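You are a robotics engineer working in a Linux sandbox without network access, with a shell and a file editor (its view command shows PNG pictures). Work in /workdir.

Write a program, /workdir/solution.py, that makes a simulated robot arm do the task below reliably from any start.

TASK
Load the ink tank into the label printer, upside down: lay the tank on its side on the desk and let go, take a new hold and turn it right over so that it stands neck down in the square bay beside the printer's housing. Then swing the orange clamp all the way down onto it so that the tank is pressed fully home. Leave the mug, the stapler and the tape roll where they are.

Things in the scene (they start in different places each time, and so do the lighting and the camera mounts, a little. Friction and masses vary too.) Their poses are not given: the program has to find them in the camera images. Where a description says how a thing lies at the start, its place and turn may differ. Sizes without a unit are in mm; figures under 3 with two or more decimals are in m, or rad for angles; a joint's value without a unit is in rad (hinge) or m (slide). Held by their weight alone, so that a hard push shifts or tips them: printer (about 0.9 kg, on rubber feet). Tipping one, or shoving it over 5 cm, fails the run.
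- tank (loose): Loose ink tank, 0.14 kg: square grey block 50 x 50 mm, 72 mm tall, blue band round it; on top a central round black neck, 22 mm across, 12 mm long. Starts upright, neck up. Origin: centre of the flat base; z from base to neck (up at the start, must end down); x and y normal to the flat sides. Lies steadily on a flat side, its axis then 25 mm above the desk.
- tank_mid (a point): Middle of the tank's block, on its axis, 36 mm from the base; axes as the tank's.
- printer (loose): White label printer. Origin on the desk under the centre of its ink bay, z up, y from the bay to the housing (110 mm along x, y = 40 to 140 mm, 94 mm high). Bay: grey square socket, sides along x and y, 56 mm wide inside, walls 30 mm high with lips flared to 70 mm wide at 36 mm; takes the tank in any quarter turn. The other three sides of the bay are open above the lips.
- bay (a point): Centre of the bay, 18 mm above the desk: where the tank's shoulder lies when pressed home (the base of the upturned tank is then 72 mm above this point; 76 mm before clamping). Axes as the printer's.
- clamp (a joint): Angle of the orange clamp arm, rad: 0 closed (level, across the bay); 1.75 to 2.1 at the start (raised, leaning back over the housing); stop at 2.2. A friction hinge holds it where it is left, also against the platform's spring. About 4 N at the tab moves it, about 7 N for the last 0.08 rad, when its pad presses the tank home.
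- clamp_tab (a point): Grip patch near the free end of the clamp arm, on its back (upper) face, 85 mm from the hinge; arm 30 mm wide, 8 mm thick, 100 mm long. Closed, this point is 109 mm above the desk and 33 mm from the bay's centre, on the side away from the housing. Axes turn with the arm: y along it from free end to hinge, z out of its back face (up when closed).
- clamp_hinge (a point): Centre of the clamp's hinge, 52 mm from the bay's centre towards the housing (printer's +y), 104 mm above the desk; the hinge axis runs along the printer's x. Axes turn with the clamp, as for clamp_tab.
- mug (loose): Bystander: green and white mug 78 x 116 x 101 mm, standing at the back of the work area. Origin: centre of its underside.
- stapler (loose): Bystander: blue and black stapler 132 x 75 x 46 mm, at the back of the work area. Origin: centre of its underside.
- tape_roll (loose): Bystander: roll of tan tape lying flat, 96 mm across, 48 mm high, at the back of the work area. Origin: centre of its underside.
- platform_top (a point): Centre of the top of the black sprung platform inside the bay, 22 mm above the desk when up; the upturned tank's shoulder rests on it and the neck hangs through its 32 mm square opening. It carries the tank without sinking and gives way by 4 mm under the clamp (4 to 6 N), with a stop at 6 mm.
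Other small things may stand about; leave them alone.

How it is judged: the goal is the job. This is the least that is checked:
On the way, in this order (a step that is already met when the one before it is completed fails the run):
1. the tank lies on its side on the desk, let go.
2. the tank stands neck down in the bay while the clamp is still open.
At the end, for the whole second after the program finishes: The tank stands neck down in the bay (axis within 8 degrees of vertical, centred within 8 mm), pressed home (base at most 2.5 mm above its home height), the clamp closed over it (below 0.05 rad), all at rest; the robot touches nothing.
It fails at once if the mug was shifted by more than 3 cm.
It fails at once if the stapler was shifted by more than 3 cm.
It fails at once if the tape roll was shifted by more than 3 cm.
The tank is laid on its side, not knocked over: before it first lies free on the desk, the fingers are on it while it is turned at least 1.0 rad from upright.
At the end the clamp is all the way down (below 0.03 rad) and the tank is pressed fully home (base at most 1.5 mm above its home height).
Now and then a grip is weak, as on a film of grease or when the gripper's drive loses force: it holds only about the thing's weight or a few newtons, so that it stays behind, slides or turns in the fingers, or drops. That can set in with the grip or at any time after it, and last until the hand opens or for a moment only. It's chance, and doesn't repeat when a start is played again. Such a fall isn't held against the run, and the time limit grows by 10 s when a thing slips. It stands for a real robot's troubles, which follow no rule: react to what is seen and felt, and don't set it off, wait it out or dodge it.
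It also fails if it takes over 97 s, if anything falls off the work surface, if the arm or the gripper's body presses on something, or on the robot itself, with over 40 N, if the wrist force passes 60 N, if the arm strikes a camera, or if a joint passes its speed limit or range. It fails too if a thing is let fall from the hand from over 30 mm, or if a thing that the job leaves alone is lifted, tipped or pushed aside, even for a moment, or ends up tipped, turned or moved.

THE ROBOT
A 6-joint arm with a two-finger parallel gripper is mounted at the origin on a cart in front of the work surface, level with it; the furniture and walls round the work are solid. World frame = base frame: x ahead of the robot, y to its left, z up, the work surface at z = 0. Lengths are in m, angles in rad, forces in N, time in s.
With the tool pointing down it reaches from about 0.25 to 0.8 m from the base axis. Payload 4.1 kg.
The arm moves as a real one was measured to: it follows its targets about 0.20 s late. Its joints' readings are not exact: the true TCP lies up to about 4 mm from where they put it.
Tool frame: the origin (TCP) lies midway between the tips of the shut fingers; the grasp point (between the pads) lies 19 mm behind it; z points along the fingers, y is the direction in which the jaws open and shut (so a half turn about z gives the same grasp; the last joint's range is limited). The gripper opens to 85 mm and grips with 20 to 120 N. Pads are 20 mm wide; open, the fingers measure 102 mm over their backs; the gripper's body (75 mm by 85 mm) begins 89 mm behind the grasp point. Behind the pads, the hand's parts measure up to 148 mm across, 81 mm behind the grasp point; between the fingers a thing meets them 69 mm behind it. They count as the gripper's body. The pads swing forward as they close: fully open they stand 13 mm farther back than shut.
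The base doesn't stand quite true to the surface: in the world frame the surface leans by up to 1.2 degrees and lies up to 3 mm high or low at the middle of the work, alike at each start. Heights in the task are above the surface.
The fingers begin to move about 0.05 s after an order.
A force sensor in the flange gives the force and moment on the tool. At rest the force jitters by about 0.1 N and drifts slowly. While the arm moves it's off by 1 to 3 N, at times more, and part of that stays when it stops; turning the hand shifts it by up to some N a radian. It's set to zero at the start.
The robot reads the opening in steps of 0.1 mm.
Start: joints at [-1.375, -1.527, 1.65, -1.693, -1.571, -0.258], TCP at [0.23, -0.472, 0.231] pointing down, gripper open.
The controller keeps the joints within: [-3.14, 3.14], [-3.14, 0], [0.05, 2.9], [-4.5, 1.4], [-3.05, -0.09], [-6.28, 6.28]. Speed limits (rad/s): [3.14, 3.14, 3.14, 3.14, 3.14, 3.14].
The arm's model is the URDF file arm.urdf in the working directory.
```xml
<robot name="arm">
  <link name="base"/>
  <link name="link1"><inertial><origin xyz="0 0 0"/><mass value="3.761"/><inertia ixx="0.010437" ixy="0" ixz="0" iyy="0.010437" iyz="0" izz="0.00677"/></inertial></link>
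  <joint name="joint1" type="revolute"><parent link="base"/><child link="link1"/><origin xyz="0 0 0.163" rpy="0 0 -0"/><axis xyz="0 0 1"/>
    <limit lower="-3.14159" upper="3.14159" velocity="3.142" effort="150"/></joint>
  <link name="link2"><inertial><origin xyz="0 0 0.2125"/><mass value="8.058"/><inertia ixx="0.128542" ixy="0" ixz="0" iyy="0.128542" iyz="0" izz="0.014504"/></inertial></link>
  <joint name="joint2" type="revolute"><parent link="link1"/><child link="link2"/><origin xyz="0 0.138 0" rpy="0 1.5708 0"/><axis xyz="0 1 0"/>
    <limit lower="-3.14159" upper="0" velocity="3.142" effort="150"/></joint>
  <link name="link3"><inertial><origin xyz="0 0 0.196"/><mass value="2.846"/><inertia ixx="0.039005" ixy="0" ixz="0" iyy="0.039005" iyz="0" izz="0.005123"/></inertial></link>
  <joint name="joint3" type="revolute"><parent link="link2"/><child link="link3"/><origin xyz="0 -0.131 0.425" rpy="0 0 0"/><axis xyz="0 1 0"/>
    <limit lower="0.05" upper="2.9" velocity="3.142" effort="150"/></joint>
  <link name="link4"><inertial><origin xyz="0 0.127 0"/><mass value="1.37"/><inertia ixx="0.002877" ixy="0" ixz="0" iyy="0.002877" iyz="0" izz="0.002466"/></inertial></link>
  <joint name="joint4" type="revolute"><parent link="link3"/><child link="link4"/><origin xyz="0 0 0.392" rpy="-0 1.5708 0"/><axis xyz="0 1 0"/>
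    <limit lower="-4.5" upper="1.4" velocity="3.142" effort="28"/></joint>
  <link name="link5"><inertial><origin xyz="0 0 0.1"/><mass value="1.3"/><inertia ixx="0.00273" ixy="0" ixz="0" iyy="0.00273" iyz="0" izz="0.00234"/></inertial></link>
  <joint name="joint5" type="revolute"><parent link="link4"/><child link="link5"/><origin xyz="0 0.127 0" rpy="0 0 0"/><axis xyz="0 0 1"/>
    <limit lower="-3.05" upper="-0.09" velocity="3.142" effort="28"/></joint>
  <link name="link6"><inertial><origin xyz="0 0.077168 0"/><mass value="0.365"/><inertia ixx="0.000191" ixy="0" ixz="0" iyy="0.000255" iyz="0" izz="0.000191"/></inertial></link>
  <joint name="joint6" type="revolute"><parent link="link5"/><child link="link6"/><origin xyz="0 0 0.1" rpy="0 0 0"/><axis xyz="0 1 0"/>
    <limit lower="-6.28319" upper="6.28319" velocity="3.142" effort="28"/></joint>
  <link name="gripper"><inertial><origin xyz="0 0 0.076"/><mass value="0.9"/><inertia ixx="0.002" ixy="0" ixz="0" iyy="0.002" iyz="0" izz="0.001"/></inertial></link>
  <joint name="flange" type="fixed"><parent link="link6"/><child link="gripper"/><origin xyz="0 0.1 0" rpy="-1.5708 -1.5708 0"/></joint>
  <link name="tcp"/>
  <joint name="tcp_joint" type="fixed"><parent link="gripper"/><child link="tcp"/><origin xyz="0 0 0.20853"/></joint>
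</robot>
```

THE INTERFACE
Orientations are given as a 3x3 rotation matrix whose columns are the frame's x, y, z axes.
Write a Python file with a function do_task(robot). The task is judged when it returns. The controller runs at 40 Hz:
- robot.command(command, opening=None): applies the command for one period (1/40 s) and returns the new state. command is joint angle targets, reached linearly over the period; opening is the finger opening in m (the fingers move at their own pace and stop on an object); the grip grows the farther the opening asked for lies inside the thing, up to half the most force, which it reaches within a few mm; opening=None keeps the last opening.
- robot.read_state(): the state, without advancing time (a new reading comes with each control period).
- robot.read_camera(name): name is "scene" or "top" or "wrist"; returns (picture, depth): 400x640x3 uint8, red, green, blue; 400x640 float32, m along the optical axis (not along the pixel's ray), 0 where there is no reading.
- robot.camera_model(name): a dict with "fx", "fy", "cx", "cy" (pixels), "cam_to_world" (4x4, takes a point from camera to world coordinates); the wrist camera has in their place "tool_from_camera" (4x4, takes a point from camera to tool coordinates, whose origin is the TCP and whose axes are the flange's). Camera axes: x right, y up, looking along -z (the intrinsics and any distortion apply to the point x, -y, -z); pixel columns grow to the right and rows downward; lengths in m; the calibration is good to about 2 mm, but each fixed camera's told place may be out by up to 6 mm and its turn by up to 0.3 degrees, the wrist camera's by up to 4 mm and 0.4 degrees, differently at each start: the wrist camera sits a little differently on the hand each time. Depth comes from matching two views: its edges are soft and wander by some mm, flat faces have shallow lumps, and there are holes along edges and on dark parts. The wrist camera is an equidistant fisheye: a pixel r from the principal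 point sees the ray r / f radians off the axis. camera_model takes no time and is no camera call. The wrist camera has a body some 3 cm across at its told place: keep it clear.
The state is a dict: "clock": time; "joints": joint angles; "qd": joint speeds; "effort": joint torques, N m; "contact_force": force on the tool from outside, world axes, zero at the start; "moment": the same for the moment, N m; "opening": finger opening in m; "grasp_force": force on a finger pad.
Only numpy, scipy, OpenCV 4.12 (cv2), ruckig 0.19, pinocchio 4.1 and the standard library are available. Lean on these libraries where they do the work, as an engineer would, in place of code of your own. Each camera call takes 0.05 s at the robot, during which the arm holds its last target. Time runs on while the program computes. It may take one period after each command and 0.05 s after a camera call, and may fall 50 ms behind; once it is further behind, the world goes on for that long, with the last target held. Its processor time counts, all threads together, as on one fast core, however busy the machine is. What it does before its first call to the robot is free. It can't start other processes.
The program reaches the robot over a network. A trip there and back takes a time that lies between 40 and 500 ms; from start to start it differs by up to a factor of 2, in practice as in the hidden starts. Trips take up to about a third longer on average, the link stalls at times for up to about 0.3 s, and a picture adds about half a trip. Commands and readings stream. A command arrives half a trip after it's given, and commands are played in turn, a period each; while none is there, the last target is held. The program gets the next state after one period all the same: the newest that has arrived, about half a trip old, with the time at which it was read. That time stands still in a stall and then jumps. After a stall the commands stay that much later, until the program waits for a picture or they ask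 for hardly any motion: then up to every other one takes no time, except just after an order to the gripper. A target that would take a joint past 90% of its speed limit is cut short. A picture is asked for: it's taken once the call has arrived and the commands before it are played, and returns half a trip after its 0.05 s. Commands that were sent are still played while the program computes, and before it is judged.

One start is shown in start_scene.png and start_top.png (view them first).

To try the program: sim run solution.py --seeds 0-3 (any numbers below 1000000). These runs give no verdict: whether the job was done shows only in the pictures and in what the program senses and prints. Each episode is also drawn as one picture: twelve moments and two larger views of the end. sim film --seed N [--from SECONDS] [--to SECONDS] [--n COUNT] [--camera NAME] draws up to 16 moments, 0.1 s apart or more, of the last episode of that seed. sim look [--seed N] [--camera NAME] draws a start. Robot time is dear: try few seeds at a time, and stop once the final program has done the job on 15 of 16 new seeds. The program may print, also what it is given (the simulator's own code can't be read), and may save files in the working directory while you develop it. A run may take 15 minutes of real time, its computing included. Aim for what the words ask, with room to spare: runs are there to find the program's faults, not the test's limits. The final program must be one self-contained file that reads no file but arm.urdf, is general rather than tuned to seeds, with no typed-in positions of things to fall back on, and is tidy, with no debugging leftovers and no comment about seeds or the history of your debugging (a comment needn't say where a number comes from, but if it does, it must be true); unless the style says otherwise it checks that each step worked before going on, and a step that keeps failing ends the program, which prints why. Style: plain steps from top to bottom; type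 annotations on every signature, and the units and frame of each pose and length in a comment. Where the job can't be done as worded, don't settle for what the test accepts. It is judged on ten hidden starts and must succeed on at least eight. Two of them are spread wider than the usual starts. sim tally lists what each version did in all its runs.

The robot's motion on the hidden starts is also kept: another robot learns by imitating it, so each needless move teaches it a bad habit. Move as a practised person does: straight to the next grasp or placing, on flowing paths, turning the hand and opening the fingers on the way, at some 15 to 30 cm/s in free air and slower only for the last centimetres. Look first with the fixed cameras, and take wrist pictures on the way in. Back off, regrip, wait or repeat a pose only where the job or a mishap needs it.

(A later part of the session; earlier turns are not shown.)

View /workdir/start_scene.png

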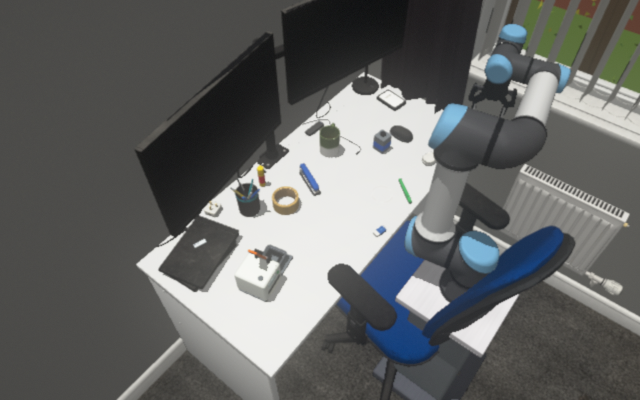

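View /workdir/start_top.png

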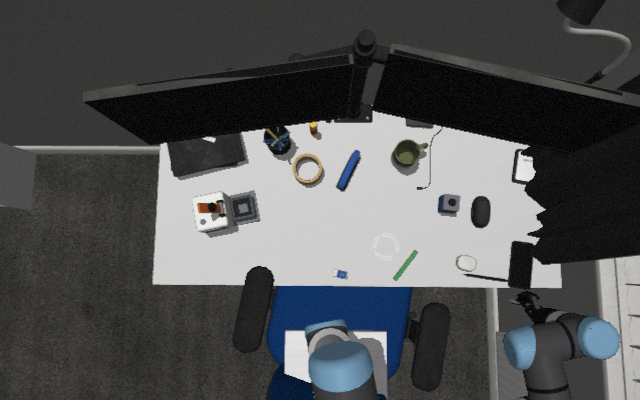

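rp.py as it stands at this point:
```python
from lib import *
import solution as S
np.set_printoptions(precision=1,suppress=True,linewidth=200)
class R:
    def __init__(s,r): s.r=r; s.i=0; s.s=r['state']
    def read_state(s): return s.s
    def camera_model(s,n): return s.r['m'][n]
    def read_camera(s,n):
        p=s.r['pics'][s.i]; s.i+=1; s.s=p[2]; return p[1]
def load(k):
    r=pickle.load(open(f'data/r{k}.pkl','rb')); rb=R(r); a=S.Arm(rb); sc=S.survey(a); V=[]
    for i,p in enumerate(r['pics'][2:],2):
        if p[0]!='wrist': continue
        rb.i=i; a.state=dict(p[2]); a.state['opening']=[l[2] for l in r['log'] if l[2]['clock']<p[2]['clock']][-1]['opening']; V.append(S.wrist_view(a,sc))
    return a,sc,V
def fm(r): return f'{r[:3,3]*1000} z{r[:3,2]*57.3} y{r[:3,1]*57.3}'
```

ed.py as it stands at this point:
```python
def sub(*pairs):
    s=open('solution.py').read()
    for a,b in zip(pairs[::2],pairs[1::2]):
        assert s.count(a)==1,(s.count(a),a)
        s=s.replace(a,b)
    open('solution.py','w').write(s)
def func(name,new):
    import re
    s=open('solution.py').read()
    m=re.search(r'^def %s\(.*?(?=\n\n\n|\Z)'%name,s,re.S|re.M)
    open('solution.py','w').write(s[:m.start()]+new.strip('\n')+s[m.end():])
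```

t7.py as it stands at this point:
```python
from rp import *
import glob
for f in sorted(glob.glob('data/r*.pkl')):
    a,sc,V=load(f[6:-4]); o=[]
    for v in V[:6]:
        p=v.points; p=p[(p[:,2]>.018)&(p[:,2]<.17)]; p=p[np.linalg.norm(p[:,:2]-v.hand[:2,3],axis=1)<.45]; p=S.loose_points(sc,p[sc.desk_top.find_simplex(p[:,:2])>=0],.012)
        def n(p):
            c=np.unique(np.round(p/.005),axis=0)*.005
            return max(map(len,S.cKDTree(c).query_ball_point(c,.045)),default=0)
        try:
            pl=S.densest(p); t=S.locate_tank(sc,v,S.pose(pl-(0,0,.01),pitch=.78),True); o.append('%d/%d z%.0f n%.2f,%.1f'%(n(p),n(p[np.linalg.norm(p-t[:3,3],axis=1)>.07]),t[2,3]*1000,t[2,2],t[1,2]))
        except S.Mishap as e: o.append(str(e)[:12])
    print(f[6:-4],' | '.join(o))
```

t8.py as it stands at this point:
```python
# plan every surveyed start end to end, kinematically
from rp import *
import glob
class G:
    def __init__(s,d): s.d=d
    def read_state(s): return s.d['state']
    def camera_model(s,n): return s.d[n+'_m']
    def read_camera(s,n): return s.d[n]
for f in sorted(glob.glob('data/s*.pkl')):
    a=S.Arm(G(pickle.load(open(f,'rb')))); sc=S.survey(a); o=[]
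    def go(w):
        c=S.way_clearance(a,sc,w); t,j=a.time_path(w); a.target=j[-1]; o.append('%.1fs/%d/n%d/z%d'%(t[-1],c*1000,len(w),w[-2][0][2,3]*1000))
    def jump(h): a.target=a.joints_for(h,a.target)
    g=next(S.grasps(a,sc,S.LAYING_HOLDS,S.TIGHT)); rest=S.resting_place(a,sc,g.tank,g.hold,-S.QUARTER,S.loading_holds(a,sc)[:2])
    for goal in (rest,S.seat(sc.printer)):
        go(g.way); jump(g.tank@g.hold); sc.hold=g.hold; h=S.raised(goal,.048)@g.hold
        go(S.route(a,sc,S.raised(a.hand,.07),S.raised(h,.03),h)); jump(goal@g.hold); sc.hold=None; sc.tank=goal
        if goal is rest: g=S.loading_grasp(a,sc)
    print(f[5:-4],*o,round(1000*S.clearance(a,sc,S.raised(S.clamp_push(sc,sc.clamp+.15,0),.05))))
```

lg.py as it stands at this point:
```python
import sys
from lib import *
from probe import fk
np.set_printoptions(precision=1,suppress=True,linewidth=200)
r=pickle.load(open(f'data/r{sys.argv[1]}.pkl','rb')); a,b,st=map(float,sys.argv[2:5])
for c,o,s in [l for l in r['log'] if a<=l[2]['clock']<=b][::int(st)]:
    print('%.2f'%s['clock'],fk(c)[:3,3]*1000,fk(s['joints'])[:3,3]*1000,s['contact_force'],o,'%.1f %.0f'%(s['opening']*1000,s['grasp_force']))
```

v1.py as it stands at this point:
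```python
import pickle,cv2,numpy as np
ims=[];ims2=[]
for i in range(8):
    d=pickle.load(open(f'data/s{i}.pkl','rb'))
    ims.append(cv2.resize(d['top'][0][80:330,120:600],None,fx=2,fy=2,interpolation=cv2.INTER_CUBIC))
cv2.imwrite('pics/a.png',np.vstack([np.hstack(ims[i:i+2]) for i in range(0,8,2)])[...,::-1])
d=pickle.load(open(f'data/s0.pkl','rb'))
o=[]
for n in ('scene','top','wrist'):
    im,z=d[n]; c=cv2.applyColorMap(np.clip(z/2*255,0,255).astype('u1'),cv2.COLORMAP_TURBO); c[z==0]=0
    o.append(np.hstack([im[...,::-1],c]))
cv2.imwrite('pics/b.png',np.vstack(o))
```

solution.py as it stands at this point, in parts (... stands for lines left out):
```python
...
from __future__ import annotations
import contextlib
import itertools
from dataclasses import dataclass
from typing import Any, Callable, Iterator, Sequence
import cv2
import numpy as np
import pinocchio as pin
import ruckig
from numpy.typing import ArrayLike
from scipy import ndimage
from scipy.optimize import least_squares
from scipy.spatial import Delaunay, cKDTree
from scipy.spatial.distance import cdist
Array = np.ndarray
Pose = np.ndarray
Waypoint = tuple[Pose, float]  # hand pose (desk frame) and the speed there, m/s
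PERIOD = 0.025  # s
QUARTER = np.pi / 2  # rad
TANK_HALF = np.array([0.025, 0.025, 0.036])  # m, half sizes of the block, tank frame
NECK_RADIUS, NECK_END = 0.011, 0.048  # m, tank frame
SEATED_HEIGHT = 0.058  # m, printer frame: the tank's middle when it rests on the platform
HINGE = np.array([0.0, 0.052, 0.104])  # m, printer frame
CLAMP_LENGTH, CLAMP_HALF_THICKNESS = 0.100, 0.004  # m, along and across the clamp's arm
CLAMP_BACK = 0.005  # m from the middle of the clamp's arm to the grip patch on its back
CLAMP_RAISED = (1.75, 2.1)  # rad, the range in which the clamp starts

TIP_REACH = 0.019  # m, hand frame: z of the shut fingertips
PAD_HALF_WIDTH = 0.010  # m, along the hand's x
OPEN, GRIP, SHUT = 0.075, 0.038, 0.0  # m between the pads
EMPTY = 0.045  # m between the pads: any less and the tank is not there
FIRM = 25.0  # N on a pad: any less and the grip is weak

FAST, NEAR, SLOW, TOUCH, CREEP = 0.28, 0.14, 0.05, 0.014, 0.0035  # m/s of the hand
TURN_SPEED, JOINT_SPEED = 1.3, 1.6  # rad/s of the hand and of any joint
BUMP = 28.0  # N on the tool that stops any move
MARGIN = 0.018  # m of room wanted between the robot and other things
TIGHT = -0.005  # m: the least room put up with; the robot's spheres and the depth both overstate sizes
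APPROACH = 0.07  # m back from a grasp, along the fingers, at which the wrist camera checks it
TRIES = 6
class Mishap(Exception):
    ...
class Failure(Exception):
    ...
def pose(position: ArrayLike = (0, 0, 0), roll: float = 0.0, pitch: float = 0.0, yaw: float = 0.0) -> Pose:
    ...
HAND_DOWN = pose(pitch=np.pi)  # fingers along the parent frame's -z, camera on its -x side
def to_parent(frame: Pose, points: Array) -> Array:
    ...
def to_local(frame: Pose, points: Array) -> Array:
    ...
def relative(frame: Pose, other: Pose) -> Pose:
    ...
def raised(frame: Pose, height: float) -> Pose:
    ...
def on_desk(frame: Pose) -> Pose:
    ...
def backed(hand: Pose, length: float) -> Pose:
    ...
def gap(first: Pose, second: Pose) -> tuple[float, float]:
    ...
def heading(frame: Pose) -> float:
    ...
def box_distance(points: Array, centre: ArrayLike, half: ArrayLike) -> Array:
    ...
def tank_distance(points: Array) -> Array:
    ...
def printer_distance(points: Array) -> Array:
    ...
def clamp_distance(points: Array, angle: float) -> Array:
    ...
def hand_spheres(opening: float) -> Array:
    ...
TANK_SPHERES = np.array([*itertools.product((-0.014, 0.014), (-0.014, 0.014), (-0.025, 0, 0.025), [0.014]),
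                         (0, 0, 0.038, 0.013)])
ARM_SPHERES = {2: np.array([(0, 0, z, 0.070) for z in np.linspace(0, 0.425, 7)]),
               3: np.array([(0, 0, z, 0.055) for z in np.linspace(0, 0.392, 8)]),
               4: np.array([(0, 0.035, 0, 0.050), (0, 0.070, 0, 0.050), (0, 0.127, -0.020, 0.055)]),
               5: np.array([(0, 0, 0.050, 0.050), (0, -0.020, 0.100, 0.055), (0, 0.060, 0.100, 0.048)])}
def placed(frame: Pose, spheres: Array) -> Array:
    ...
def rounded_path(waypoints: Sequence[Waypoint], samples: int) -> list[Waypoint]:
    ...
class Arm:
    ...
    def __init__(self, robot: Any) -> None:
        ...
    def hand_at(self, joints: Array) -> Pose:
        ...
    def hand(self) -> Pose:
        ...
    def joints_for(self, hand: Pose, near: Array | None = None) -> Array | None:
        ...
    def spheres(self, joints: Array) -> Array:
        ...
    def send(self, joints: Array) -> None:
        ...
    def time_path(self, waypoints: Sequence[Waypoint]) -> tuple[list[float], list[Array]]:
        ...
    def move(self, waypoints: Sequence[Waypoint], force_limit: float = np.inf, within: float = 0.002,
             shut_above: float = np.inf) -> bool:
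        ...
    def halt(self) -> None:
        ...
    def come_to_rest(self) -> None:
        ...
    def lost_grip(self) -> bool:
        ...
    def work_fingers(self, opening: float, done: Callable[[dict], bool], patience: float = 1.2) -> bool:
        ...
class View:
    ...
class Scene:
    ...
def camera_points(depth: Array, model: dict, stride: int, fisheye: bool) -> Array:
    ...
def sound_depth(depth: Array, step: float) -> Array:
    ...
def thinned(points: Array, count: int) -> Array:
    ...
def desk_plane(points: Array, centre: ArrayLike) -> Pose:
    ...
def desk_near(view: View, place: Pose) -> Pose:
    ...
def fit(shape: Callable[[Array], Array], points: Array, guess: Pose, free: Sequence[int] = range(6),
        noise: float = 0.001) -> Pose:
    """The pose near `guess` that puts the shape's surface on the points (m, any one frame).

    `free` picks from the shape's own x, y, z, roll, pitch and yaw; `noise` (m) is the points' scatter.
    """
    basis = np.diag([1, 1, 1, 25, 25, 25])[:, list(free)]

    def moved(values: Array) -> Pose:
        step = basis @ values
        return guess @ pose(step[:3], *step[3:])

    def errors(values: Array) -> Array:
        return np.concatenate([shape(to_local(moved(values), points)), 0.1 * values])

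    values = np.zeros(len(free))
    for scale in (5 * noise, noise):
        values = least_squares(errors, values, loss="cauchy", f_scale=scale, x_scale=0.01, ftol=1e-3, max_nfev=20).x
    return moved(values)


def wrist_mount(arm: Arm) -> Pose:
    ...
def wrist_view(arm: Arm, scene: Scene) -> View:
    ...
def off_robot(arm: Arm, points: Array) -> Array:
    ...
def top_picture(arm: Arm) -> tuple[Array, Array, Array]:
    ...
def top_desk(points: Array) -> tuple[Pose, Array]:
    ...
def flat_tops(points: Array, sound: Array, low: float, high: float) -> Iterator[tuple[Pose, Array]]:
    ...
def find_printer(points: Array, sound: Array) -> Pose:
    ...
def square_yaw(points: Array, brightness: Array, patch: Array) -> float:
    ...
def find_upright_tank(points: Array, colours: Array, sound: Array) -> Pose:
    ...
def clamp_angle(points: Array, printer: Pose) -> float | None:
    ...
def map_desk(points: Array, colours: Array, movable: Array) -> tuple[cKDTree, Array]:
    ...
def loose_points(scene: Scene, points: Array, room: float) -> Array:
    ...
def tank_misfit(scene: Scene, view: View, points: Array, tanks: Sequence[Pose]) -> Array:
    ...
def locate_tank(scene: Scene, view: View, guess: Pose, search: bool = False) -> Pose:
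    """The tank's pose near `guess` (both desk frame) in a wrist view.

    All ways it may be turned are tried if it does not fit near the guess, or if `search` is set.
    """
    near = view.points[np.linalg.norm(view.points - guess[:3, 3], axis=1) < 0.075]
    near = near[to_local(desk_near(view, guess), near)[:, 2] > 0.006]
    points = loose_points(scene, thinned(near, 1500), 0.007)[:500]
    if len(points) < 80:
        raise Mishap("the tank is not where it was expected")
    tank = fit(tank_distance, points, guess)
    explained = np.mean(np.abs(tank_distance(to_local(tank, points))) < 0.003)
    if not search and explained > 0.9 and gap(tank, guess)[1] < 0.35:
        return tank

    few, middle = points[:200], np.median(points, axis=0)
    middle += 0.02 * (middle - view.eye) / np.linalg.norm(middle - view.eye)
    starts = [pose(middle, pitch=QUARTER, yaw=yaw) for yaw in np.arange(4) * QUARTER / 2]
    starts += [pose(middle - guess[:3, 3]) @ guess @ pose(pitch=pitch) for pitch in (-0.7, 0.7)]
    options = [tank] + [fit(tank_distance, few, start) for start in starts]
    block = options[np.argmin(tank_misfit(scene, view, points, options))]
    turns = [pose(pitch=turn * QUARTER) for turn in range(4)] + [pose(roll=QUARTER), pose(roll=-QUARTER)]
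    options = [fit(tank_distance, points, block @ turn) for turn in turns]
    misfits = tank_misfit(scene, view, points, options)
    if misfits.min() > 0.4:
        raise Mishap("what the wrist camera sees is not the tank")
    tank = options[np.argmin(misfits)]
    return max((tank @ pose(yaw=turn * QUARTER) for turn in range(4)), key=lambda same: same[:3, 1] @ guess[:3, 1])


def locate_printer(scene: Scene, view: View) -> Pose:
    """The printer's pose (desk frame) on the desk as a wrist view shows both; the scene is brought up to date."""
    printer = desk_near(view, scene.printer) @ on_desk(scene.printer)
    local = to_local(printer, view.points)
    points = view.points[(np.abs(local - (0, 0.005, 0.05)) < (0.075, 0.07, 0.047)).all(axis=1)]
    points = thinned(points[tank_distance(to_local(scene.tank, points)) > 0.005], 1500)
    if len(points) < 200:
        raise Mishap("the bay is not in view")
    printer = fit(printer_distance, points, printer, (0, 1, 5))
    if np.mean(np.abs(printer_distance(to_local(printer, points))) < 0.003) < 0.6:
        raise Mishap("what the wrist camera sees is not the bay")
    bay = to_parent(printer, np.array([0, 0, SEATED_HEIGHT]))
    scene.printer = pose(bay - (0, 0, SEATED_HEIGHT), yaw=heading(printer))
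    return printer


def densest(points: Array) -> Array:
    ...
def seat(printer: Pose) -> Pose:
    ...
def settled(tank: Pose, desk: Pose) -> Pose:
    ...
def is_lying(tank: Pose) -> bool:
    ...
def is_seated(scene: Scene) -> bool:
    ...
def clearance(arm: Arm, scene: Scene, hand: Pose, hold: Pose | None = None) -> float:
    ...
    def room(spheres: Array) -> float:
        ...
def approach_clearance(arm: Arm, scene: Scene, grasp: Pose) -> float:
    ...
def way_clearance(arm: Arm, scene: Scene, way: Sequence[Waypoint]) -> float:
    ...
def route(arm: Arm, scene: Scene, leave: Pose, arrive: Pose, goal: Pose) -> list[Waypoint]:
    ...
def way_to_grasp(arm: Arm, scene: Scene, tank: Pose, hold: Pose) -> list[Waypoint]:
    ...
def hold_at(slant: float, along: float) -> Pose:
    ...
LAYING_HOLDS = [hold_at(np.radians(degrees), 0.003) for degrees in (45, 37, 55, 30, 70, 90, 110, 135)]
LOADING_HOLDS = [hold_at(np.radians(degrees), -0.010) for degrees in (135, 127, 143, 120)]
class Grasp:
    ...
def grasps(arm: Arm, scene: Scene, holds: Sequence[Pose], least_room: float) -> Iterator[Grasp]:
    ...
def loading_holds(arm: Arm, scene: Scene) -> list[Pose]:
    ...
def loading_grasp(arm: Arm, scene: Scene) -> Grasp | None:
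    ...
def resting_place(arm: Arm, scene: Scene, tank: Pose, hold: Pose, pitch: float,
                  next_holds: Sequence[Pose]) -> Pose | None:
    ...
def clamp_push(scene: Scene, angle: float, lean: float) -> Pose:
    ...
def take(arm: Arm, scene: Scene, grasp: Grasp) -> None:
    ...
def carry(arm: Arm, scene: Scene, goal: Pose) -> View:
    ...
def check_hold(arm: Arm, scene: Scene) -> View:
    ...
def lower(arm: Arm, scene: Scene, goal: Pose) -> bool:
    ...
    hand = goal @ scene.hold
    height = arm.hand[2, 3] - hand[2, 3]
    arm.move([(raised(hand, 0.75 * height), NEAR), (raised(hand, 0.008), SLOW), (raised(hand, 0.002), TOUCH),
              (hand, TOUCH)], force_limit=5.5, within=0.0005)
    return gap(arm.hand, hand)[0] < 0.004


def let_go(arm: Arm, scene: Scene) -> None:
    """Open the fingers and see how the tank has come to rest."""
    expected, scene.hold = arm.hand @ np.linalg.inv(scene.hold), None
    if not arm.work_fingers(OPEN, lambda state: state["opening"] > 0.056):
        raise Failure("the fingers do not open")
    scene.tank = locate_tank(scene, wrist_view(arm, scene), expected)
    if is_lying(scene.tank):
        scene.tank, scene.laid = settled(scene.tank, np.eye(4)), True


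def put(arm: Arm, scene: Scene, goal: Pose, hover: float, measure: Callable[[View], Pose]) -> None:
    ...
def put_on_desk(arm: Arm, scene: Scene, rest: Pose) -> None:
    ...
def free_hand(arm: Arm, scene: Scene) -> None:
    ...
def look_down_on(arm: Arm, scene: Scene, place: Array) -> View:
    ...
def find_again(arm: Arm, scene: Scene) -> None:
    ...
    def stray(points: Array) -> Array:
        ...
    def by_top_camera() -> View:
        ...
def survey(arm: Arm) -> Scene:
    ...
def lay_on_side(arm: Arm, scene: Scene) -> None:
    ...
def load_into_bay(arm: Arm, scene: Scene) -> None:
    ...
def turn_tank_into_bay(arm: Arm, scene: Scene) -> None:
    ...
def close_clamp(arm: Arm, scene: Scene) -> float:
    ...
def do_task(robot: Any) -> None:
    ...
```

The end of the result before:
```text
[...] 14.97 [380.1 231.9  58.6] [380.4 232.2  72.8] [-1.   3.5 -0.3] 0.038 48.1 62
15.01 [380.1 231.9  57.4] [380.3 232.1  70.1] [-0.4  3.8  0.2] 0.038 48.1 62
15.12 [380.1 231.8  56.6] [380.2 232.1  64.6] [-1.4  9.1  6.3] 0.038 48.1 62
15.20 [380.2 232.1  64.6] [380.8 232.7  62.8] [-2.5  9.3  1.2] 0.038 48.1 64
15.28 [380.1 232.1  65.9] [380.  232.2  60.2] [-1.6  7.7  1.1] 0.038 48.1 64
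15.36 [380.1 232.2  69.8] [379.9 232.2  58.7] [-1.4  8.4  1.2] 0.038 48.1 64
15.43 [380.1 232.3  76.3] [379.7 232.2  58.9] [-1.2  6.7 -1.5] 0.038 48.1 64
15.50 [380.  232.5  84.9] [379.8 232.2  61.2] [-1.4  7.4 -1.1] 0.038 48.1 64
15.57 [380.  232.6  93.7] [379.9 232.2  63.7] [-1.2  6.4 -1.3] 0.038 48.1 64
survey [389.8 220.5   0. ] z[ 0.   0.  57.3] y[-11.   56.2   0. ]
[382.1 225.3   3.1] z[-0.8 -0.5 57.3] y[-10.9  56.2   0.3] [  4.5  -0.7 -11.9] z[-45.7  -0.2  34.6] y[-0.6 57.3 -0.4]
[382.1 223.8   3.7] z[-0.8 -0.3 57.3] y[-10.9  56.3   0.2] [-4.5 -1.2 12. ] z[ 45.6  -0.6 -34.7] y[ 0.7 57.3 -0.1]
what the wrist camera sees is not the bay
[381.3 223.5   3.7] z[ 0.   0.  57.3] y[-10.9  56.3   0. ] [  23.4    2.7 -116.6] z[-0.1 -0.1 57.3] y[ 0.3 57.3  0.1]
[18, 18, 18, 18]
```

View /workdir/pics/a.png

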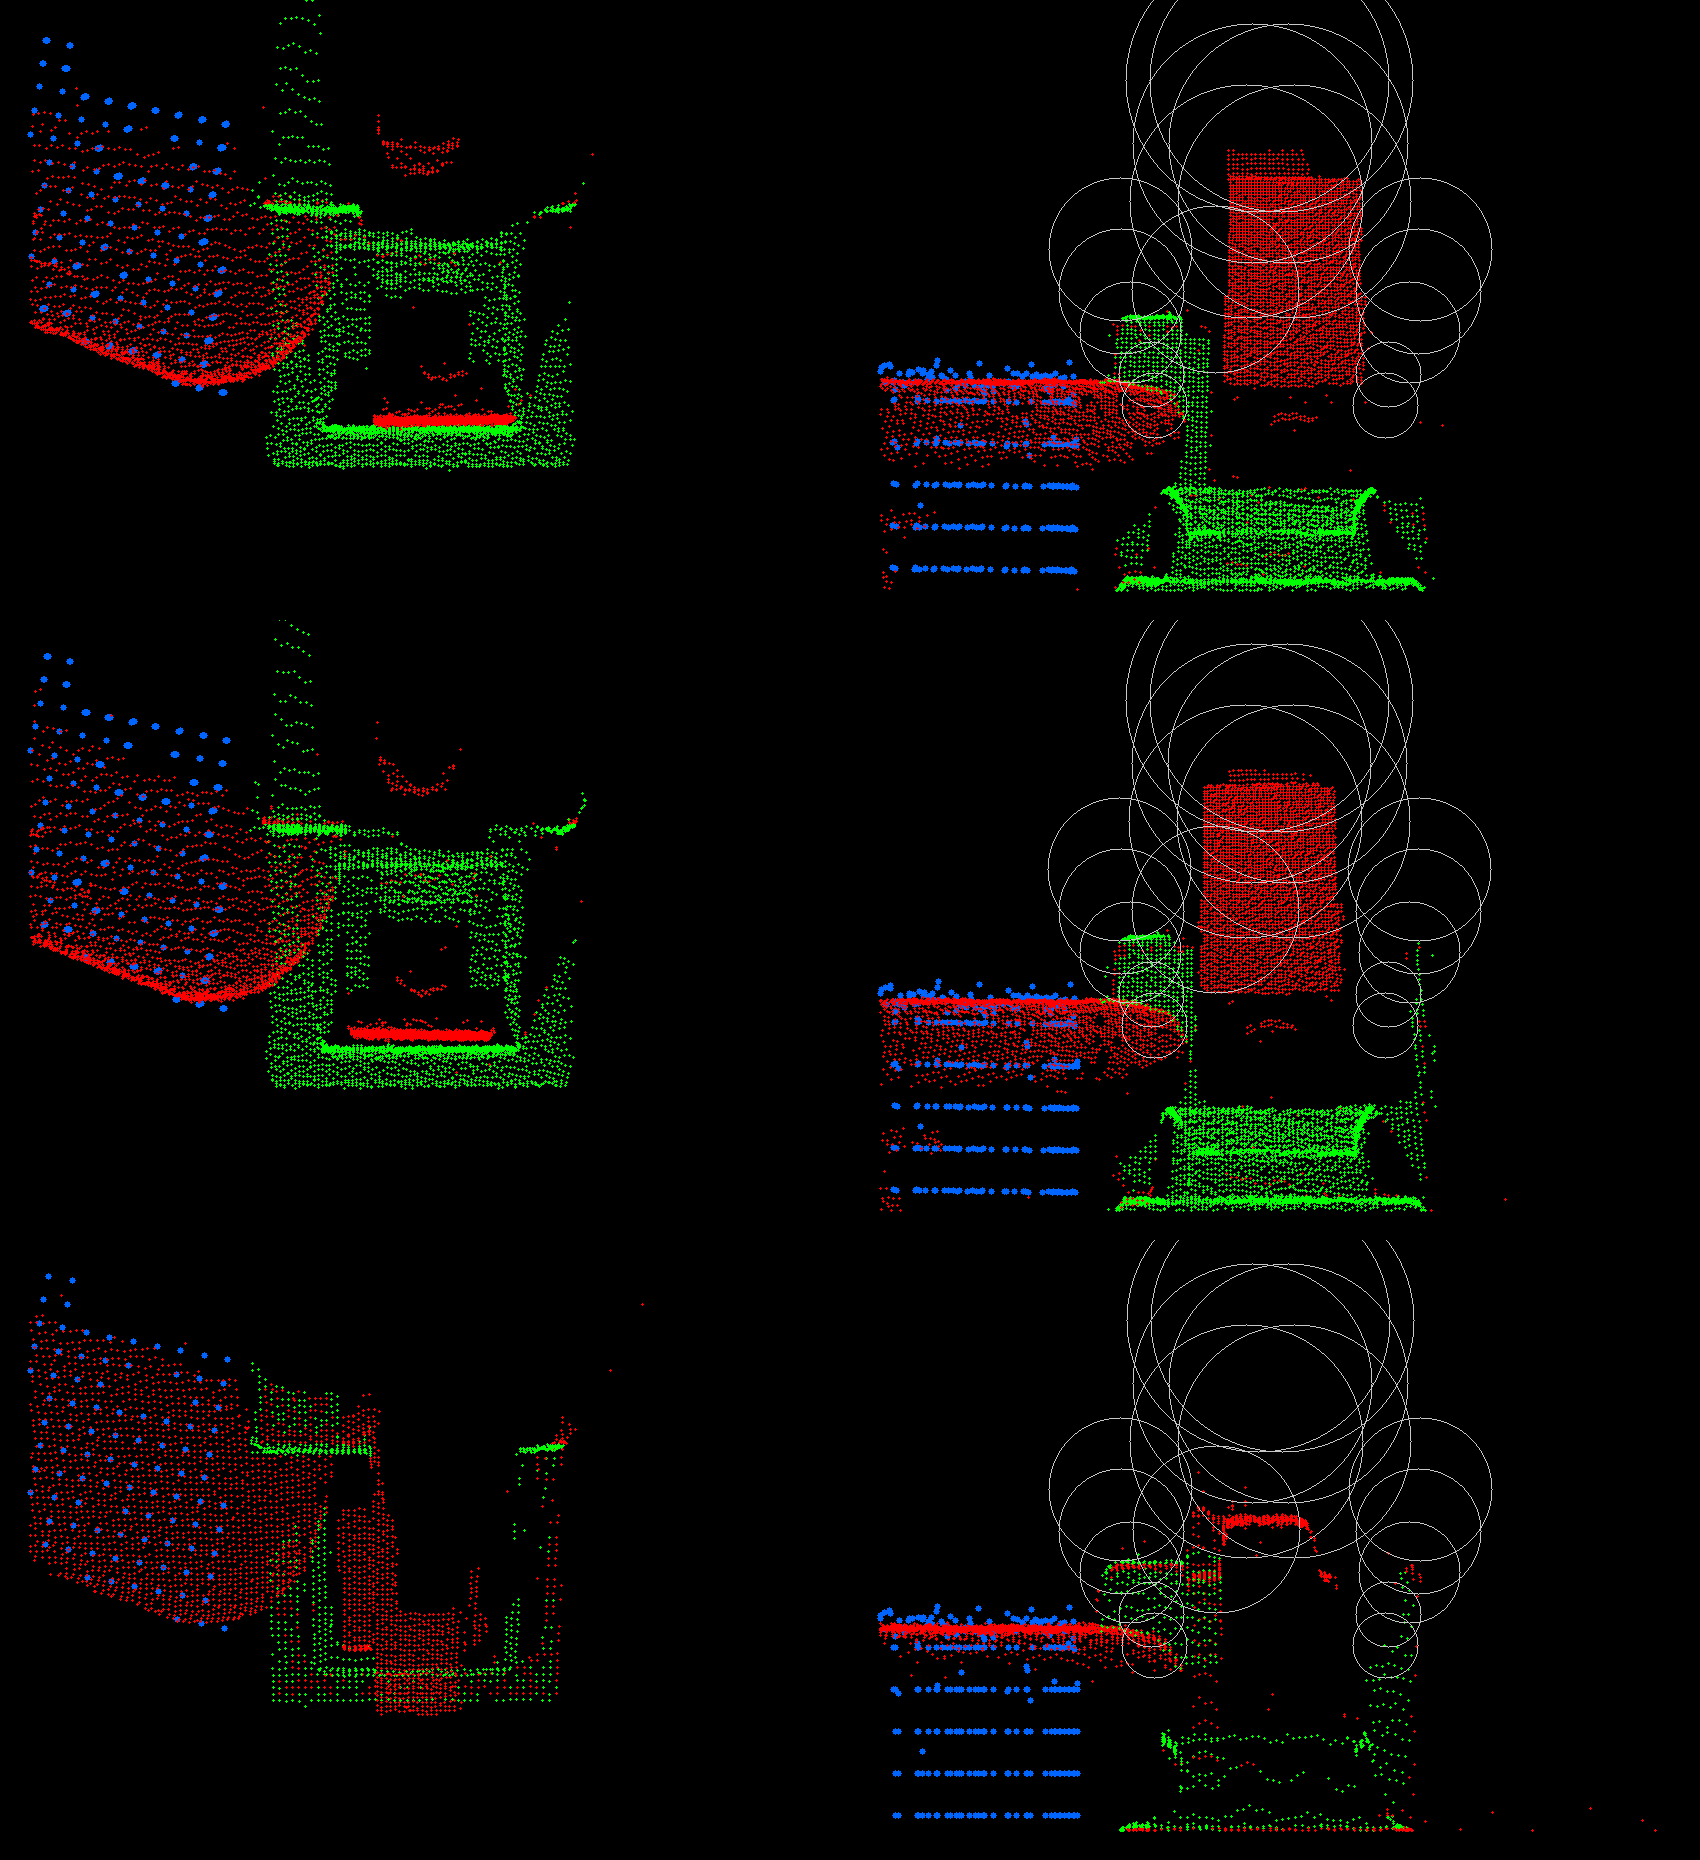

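```bash
cd /workdir; export OMP_NUM_THREADS=1; cat > t11.py <<'E'
from rp import *
import glob,time
rng=np.random.default_rng(1)
for k in '0.388159 0.356245 0.381007 0.367022 0.382984 0.357362 0.365141 0.354967 0.380789'.split():
    a,sc,V=load(k); P0=sc.printer.copy(); v=V[4]; o=[];T=[]; c=time.process_time()
    h=min(S.LOADING_HOLDS,key=lambda h:S.gap(S.seat(P0)@h,v.hand)[1]); g=v.hand@np.linalg.inv(h)
    for i in range(10):
        sc.printer=P0@S.pose((*rng.normal(0,.004,2),0),yaw=rng.normal(0,.03))
        sc.tank=S.locate_tank(sc,v,g@S.pose(rng.normal(0,.0015,3),*rng.normal(0,.015,3))); p=S.locate_printer(sc,v); o.append([*p[:2,3]*1000,S.heading(p)*57.3])
        t=S.relative(g,sc.tank); T.append(np.r_[t[:3,3]*1000,S.gap(g,sc.tank)[1]*57.3])
    c=(time.process_time()-c)/10; sc.tank=S.seat(sc.printer)
    try: e=round(S.clamp_angle(V[-1].points,S.locate_printer(sc,V[-1])),4)
    except S.Mishap as m: e=m
    L=S.to_local(S.desk_near(V[-1],sc.printer)@S.on_desk(sc.printer),V[-1].points); b=L[(abs(abs(L[:,0])-.02)<.003)&(abs(L[:,1])<.018)&(abs(L[:,2]-.09)<.006),2]
    print(k,np.mean(o,0),'spread',np.ptp(o,axis=0),'tank',np.mean(T,0),np.ptp(T,axis=0),'%.2fs'%c,e,'base %.1f'%(np.median(b)*1000))
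E
python3 t11.py; python3 - <<'E'
from ed import *
sub('''    def errors(values: Array) -> Array:
        return np.concatenate([shape(to_local(moved(values), points)), 0.1 * values])
''','''    def errors(values: Array, used: Array) -> Array:
        return np.concatenate([shape(to_local(moved(values), used)), 0.1 * values])
''',
'''    for scale in (5 * noise, noise):
        values = least_squares(errors, values, loss="cauchy", f_scale=scale, x_scale=0.01, ftol=1e-3, max_nfev=20).x
''','''    for scale, reach in ((5 * noise, np.inf), (2 * noise, 10 * noise), (noise, 5 * noise)):
        used = points[np.abs(shape(to_local(moved(values), points))) < reach]
        values = least_squares(errors, values, loss="cauchy", f_scale=scale, x_scale=0.01, ftol=3e-4, max_nfev=20,
                               args=(used,)).x
''',
"(0.075, 0.07, 0.047)).all(axis=1)]\n","(0.075, 0.07, 0.047)).all(axis=1)]\n    points = points[printer_distance(to_local(printer, points)) < 0.018]\n",
'''    options = [fit(tank_distance, points, block @ turn) for turn in turns]
    misfits = tank_misfit(scene, view, points, options)
''','''    options = [tank] + [fit(tank_distance, points, block @ turn) for turn in turns]
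    misfits = tank_misfit(scene, view, points, options)
    if not search:
        misfits[0] -= 0.05  # another pose must be clearly better than the expected one
''',
"def let_go(arm: Arm, scene: Scene) -> None:","def let_go(arm: Arm, scene: Scene) -> None:",
'''    if not arm.work_fingers(OPEN, lambda''','''    if not arm.work_fingers(RELEASE, lambda''',
"OPEN, GRIP, SHUT = 0.075, 0.038, 0.0","OPEN, RELEASE, GRIP, SHUT = 0.075, 0.066, 0.038, 0.0")
E
echo; python3 t11.py; python3 t7.py | grep -c what; python3 t8.py | wc -l; python3 lg.py 0.388159 18.1 19.2 5
```

```text
0.388159 [382.4 223.2   9.9] spread [1.  4.7 5. ] tank [-0.5  0.5  1.9  1.2] [0.1 0.9 0.4 0.9] 0.20s what the wrist camera sees is not the bay base 90.6
0.356245 [376.4 321.6   9. ] spread [0.3 0.1 0.1] tank [-0.3  0.5  1.3  1.2] [0.1 0.8 0.6 1.1] 0.05s 0.0034 base 90.2
0.381007 [528.7 105.8 -13.2] spread [0.2 0.1 0.1] tank [-0.4  0.1  0.8  0.5] [0.1 0.8 0.1 0.3] 0.07s 0.0027 base 90.3
0.367022 [567.8 138.1 -11. ] spread [0.1 0.1 0.1] tank [-0.5  0.   0.3  0.4] [0.1 0.9 0.4 0.7] 0.06s 0.0025 base 90.3
0.382984 [530.9 103.6 -11.3] spread [0.1 0.1 0.1] tank [-0.3 -0.2  0.7  0.3] [0.1 0.7 0.5 0.7] 0.06s -0.0004 base 90.2
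0.357362 [438.8 243.   -5.4] spread [0.1 0.  0.1] tank [-0.   0.3  0.7  0.4] [0.1 0.7 0.2 0.6] 0.06s 0.0027 base 90.6
0.365141 [593.1 130.1  -2.9] spread [0.3 0.1 0.2] tank [-0.3 -0.   0.2  0.6] [0.1 0.7 0.5 1.6] 0.06s -0.0013 base 90.2
0.354967 [486.   60.    8.8] spread [0.2 0.  0.1] tank [1.3 0.6 0.8 0.9] [0.1 0.6 0.1 0.4] 0.08s 0.0019 base 90.2
0.380789 [507.4 200.2  13.5] spread [0.2 0.1 0.1] tank [-2.8  0.2  4.5  0.9] [0.1 0.8 0.7 1.1] 0.11s 0.0012 base 90.2

0.388159 [382.2 225.4  10.9] spread [0.2 0.1 0.1] tank [-0.5  0.1  1.8  1.2] [0.1 0.6 0.5 0.6] 0.29s 0.0053 base 90.5
0.356245 [376.4 321.6   9. ] spread [0.2 0.1 0.1] tank [-0.3  0.5  1.3  1.2] [0.1 0.8 0.6 1.1] 0.08s 0.0041 base 90.2
0.381007 [528.7 105.8 -13.1] spread [0.2 0.  0.1] tank [-0.4  0.1  0.8  0.4] [0.1 0.7 0.1 0.4] 0.08s 0.0022 base 90.3
0.367022 [567.8 138.1 -11. ] spread [0.2 0.1 0.1] tank [-0.5  0.1  0.3  0.5] [0.1 1.  0.5 0.6] 0.08s 0.0025 base 90.4
0.382984 [530.9 103.6 -11.3] spread [0.1 0.  0.1] tank [-0.3 -0.2  0.7  0.4] [0.1 0.6 0.5 0.6] 0.08s -0.0004 base 90.2
0.357362 [438.8 243.   -5.4] spread [0.1 0.  0.1] tank [-0.   0.3  0.7  0.4] [0.1 0.7 0.2 0.6] 0.07s 0.0027 base 90.6
0.365141 [593.  130.1  -2.9] spread [0.1 0.  0.2] tank [-0.3 -0.   0.2  0.6] [0.1 0.8 0.3 1.3] 0.08s -0.0014 base 90.2
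0.354967 [485.9  60.    8.8] spread [0.4 0.  0.2] tank [1.3 0.6 0.8 0.9] [0.1 0.6 0.1 0.5] 0.10s 0.0019 base 90.2
0.380789 [507.5 200.2  13.5] spread [0.1 0.1 0.1] tank [-2.8  0.1  4.4  0.9] [0.1 0.4 0.6 1.1] 0.15s 0.0012 base 90.2
7
48
18.10 [376.  234.5  55.8] [375.9 234.6  56.3] [-1.8  3.2  4.3] 0.038 48.1 64
18.23 [376.  234.5  55.8] [375.9 234.6  56. ] [-2.   3.2  4.5] 0.075 48.1 64
18.55 [376.  234.5  55.8] [376.  234.5  55.8] [-1.1  3.8  1.8] 0.075 75.0 0
18.69 [376.3 234.6  60.3] [376.  234.5  55.8] [-1.   3.6  1.6] 0.075 75.0 0
18.81 [376.8 235.3  78.8] [375.9 234.6  56.1] [-1.2  3.8  1.3] 0.075 75.0 0
18.93 [375.5 237.4 110.7] [376.1 234.7  60.2] [-0.8  4.   0.2] 0.075 75.0 0
19.06 [374.9 241.5 143.8] [376.5 235.2  74.4] [-1.2  4.1 -0.1] 0.0 75.0 0
19.18 [373.4 248.5 175.1] [376.8 236.6  99.7] [-1.1  2.7 -0.2] 0.0 75.0 0
```

```bash
cd /workdir; export OMP_NUM_THREADS=1; sim run solution.py --seeds 1012 | grep -v printed; sim run solution.py --seeds 2000-2015 | grep -v -e printed -e drawn; sim tally | tail -1; python3 t7.py | grep what; python3 - <<'E'
import cv2,numpy as np,glob,ast
o=[]
for s in range(2000,2016):
    a=cv2.imread(glob.glob(f'pics/film_*_{s}.png')[0])[675:][130:330,190:410]; a=cv2.resize(a,None,fx=1.6,fy=1.6); cv2.putText(a,str(s),(5,25),0,.8,(0,0,255),2); o.append(a)
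cv2.imwrite('pics/b.png',np.vstack([np.hstack(o[i:i+4]) for i in range(0,16,4)]))
s=open('solution.py').read()
print([n.name for n in ast.walk(ast.parse(s)) if isinstance(n,ast.FunctionDef) and (n.returns is None or any(a.annotation is None and a.arg!='self' for a in n.args.args) or s.count(n.name)<2)], max(map(len,s.splitlines())), 'seed' in s)
E
```

View /workdir/pics/b.png

```text
seed 1012: ran (28.35 s, 0.9 s of it while the program computed)
  peaks (forces smoothed over 0.04 s; joint_speed as a share of its limit): {'wrist_N': 25.39, 'joint_speed': 0.5}
    Mishap at 6.4 s: the tank slipped out of the fingers.
    The tank is loaded and the clamp is down at 0.005 rad.
seed 1012 drawn, picture: /workdir/pics/film_97_1012.png
1 run
seed 2000: ran (22.37 s, 0.68 s of it while the program computed)
  peaks (forces smoothed over 0.04 s; joint_speed as a share of its limit): {'wrist_N': 18.93, 'joint_speed': 0.5}
    The tank is loaded and the clamp is down at 0.001 rad.
seed 2001: ran (22.83 s, 0.25 s of it while the program computed)
  peaks (forces smoothed over 0.04 s; joint_speed as a share of its limit): {'wrist_N': 21.61, 'joint_speed': 0.41}
    The tank is loaded and the clamp is down at 0.002 rad.
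seed 2002: ran (21.72 s, 0.22 s of it while the program computed)
  peaks (forces smoothed over 0.04 s; joint_speed as a share of its limit): {'wrist_N': 21.5, 'joint_speed': 0.49}
    The tank is loaded and the clamp is down at 0.005 rad.
seed 2003: ran (23.49 s, 0.23 s of it while the program computed)
  peaks (forces smoothed over 0.04 s; joint_speed as a share of its limit): {'wrist_N': 28.28, 'joint_speed': 0.51}
    The tank is loaded and the clamp is down at -0.001 rad.
seed 2004: ran (22.74 s, 0.19 s of it while the program computed)
  peaks (forces smoothed over 0.04 s; joint_speed as a share of its limit): {'wrist_N': 21.0, 'joint_speed': 0.51}
    The tank is loaded and the clamp is down at 0.000 rad.
seed 2005: ran (21.62 s, 0.22 s of it while the program computed)
  peaks (forces smoothed over 0.04 s; joint_speed as a share of its limit): {'wrist_N': 20.71, 'joint_speed': 0.51}
    The tank is loaded and the clamp is down at 0.001 rad.
seed 2006: ran (23.48 s, 0.23 s of it while the program computed)
  peaks (forces smoothed over 0.04 s; joint_speed as a share of its limit): {'wrist_N': 22.09, 'joint_speed': 0.51}
    The tank is loaded and the clamp is down at 0.001 rad.
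seed 2007: ran (22.35 s, 0.23 s of it while the program computed)
  peaks (forces smoothed over 0.04 s; joint_speed as a share of its limit): {'wrist_N': 30.46, 'joint_speed': 0.51}
    The tank is loaded and the clamp is down at 0.001 rad.
seed 2008: ran (21.91 s, 0.31 s of it while the program computed)
  peaks (forces smoothed over 0.04 s; joint_speed as a share of its limit): {'wrist_N': 21.31, 'joint_speed': 0.51}
    The tank is loaded and the clamp is down at 0.007 rad.
seed 2009: ran (26.87 s, 0.53 s of it while the program computed)
  peaks (forces smoothed over 0.04 s; joint_speed as a share of its limit): {'wrist_N': 23.9, 'joint_speed': 0.48}
    Mishap at 12.3 s: the tank slipped out of the fingers.
    The tank is loaded and the clamp is down at 0.005 rad.
seed 2010: ran (26.45 s, 0.6 s of it while the program computed)
  peaks (forces smoothed over 0.04 s; joint_speed as a share of its limit): {'wrist_N': 20.25, 'joint_speed': 0.41}
    Mishap at 5.9 s: the tank slipped out of the fingers.
    The tank is loaded and the clamp is down at 0.004 rad.
seed 2011: ran (23.61 s, 0.26 s of it while the program computed)
  peaks (forces smoothed over 0.04 s; joint_speed as a share of its limit): {'wrist_N': 25.03, 'joint_speed': 0.51}
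    The tank is loaded and the clamp is down at 0.005 rad.
seed 2012: ran (22.37 s, 0.23 s of it while the program computed)
  peaks (forces smoothed over 0.04 s; joint_speed as a share of its limit): {'wrist_N': 22.08, 'joint_speed': 0.51}
    The tank is loaded and the clamp is down at 0.002 rad.
seed 2013: ran (22.6 s, 0.23 s of it while the program computed)
  peaks (forces smoothed over 0.04 s; joint_speed as a share of its limit): {'wrist_N': 21.88, 'joint_speed': 0.51}
    The tank is loaded and the clamp is down at -0.001 rad.
seed 2014: ran (23.2 s, 0.34 s of it while the program computed)
  peaks (forces smoothed over 0.04 s; joint_speed as a share of its limit): {'wrist_N': 21.25, 'joint_speed': 0.48}
    The tank is loaded and the clamp is down at 0.004 rad.
seed 2015: ran (21.77 s, 0.25 s of it while the program computed)
  peaks (forces smoothed over 0.04 s; joint_speed as a share of its limit): {'wrist_N': 19.27, 'joint_speed': 0.51}
    The tank is loaded and the clamp is down at 0.002 rad.
16 run
version 28, solution.py as it stands: 17 runs, on seeds 1012,2000-2015; peak wrist force 30 N, highest fall 0 mm, largest shift of a thing to be left alone 0 mm
0.356245 216/17 z36 n1.00,-0.0 | 191/17 z55 n0.00,-0.8 | what the wri | 182/3 z25 n0.00,-0.9 | 230/7 z102 n-1.00,-0.0 | 206/8 z61 n-1.00,0.0
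0.360911 189/26 z38 n1.00,-0.0 | what the wri | what the wri | 304/0 z28 n-0.01,-0.8 | 299/1 z27 n-0.01,-0.8 | 321/2 z28 n-0.01,-0.8
0.361948 273/59 z39 n1.00,0.0 | 243/4 z69 n-0.00,-1.0 | 286/4 z28 n-0.01,-1.0 | 280/27 z29 n0.00,-1.0 | what the wri | what the wri
0.369969 178/16 z34 n1.00,0.0 | 175/21 z35 n1.00,0.0 | 224/0 z34 n1.00,0.0 | 244/9 z70 n-0.00,-1.0 | what the wri | 351/12 z23 n0.00,-1.0
0.380789 249/25 z36 n1.00,-0.0 | 173/17 z54 n0.00,-1.0 | what the wri | 179/51 z25 n0.00,-1.0 | 231/18 z98 n-1.00,-0.0 | 164/23 z70 n0.00,1.0
0.381007 304/39 z35 n1.00,-0.0 | 261/18 z54 n0.01,-0.8 | what the wri | 222/23 z25 n-0.00,-0.8 | 270/19 z102 n-1.00,-0.0 | 265/14 z62 n-1.00,-0.0
0.383326 238/36 z34 n1.00,0.0 | 292/74 z25 n-0.00,-0.7 | 320/30 z23 n0.00,-0.7 | 282/34 z110 n-1.00,0.0 | 257/23 z60 n-1.00,-0.0 | what the wri
['do_task', '__init__'] 120 False
```

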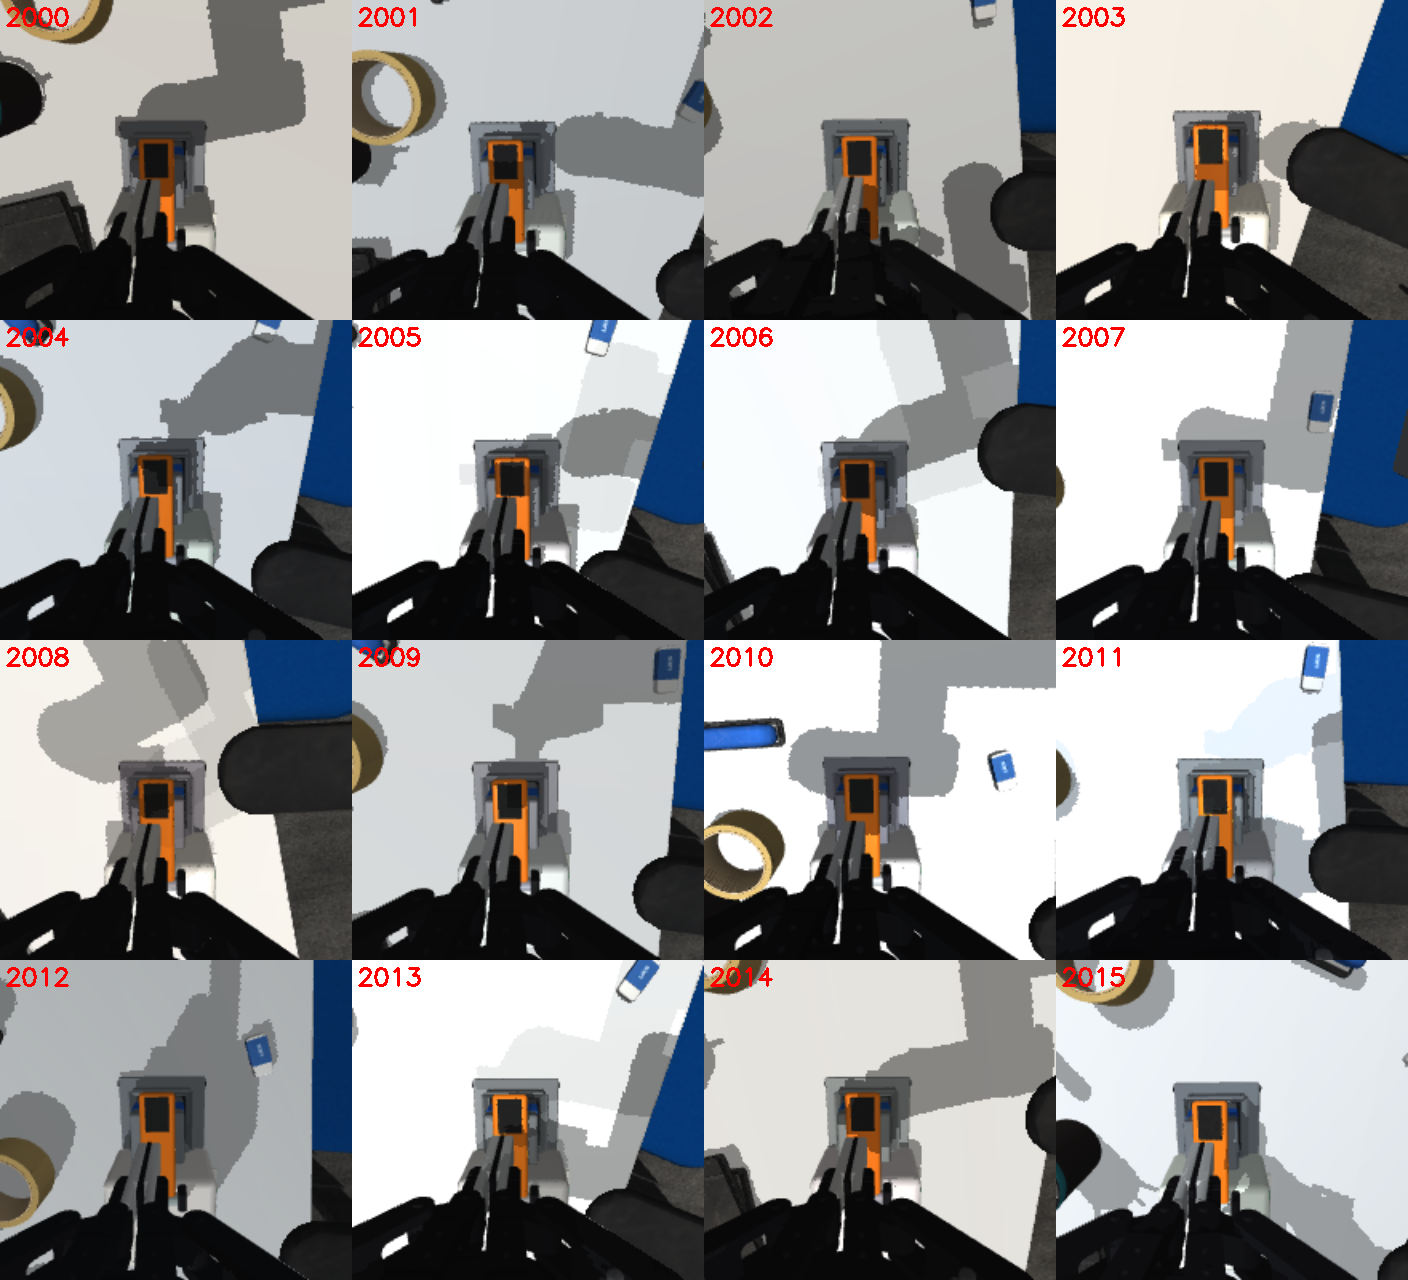

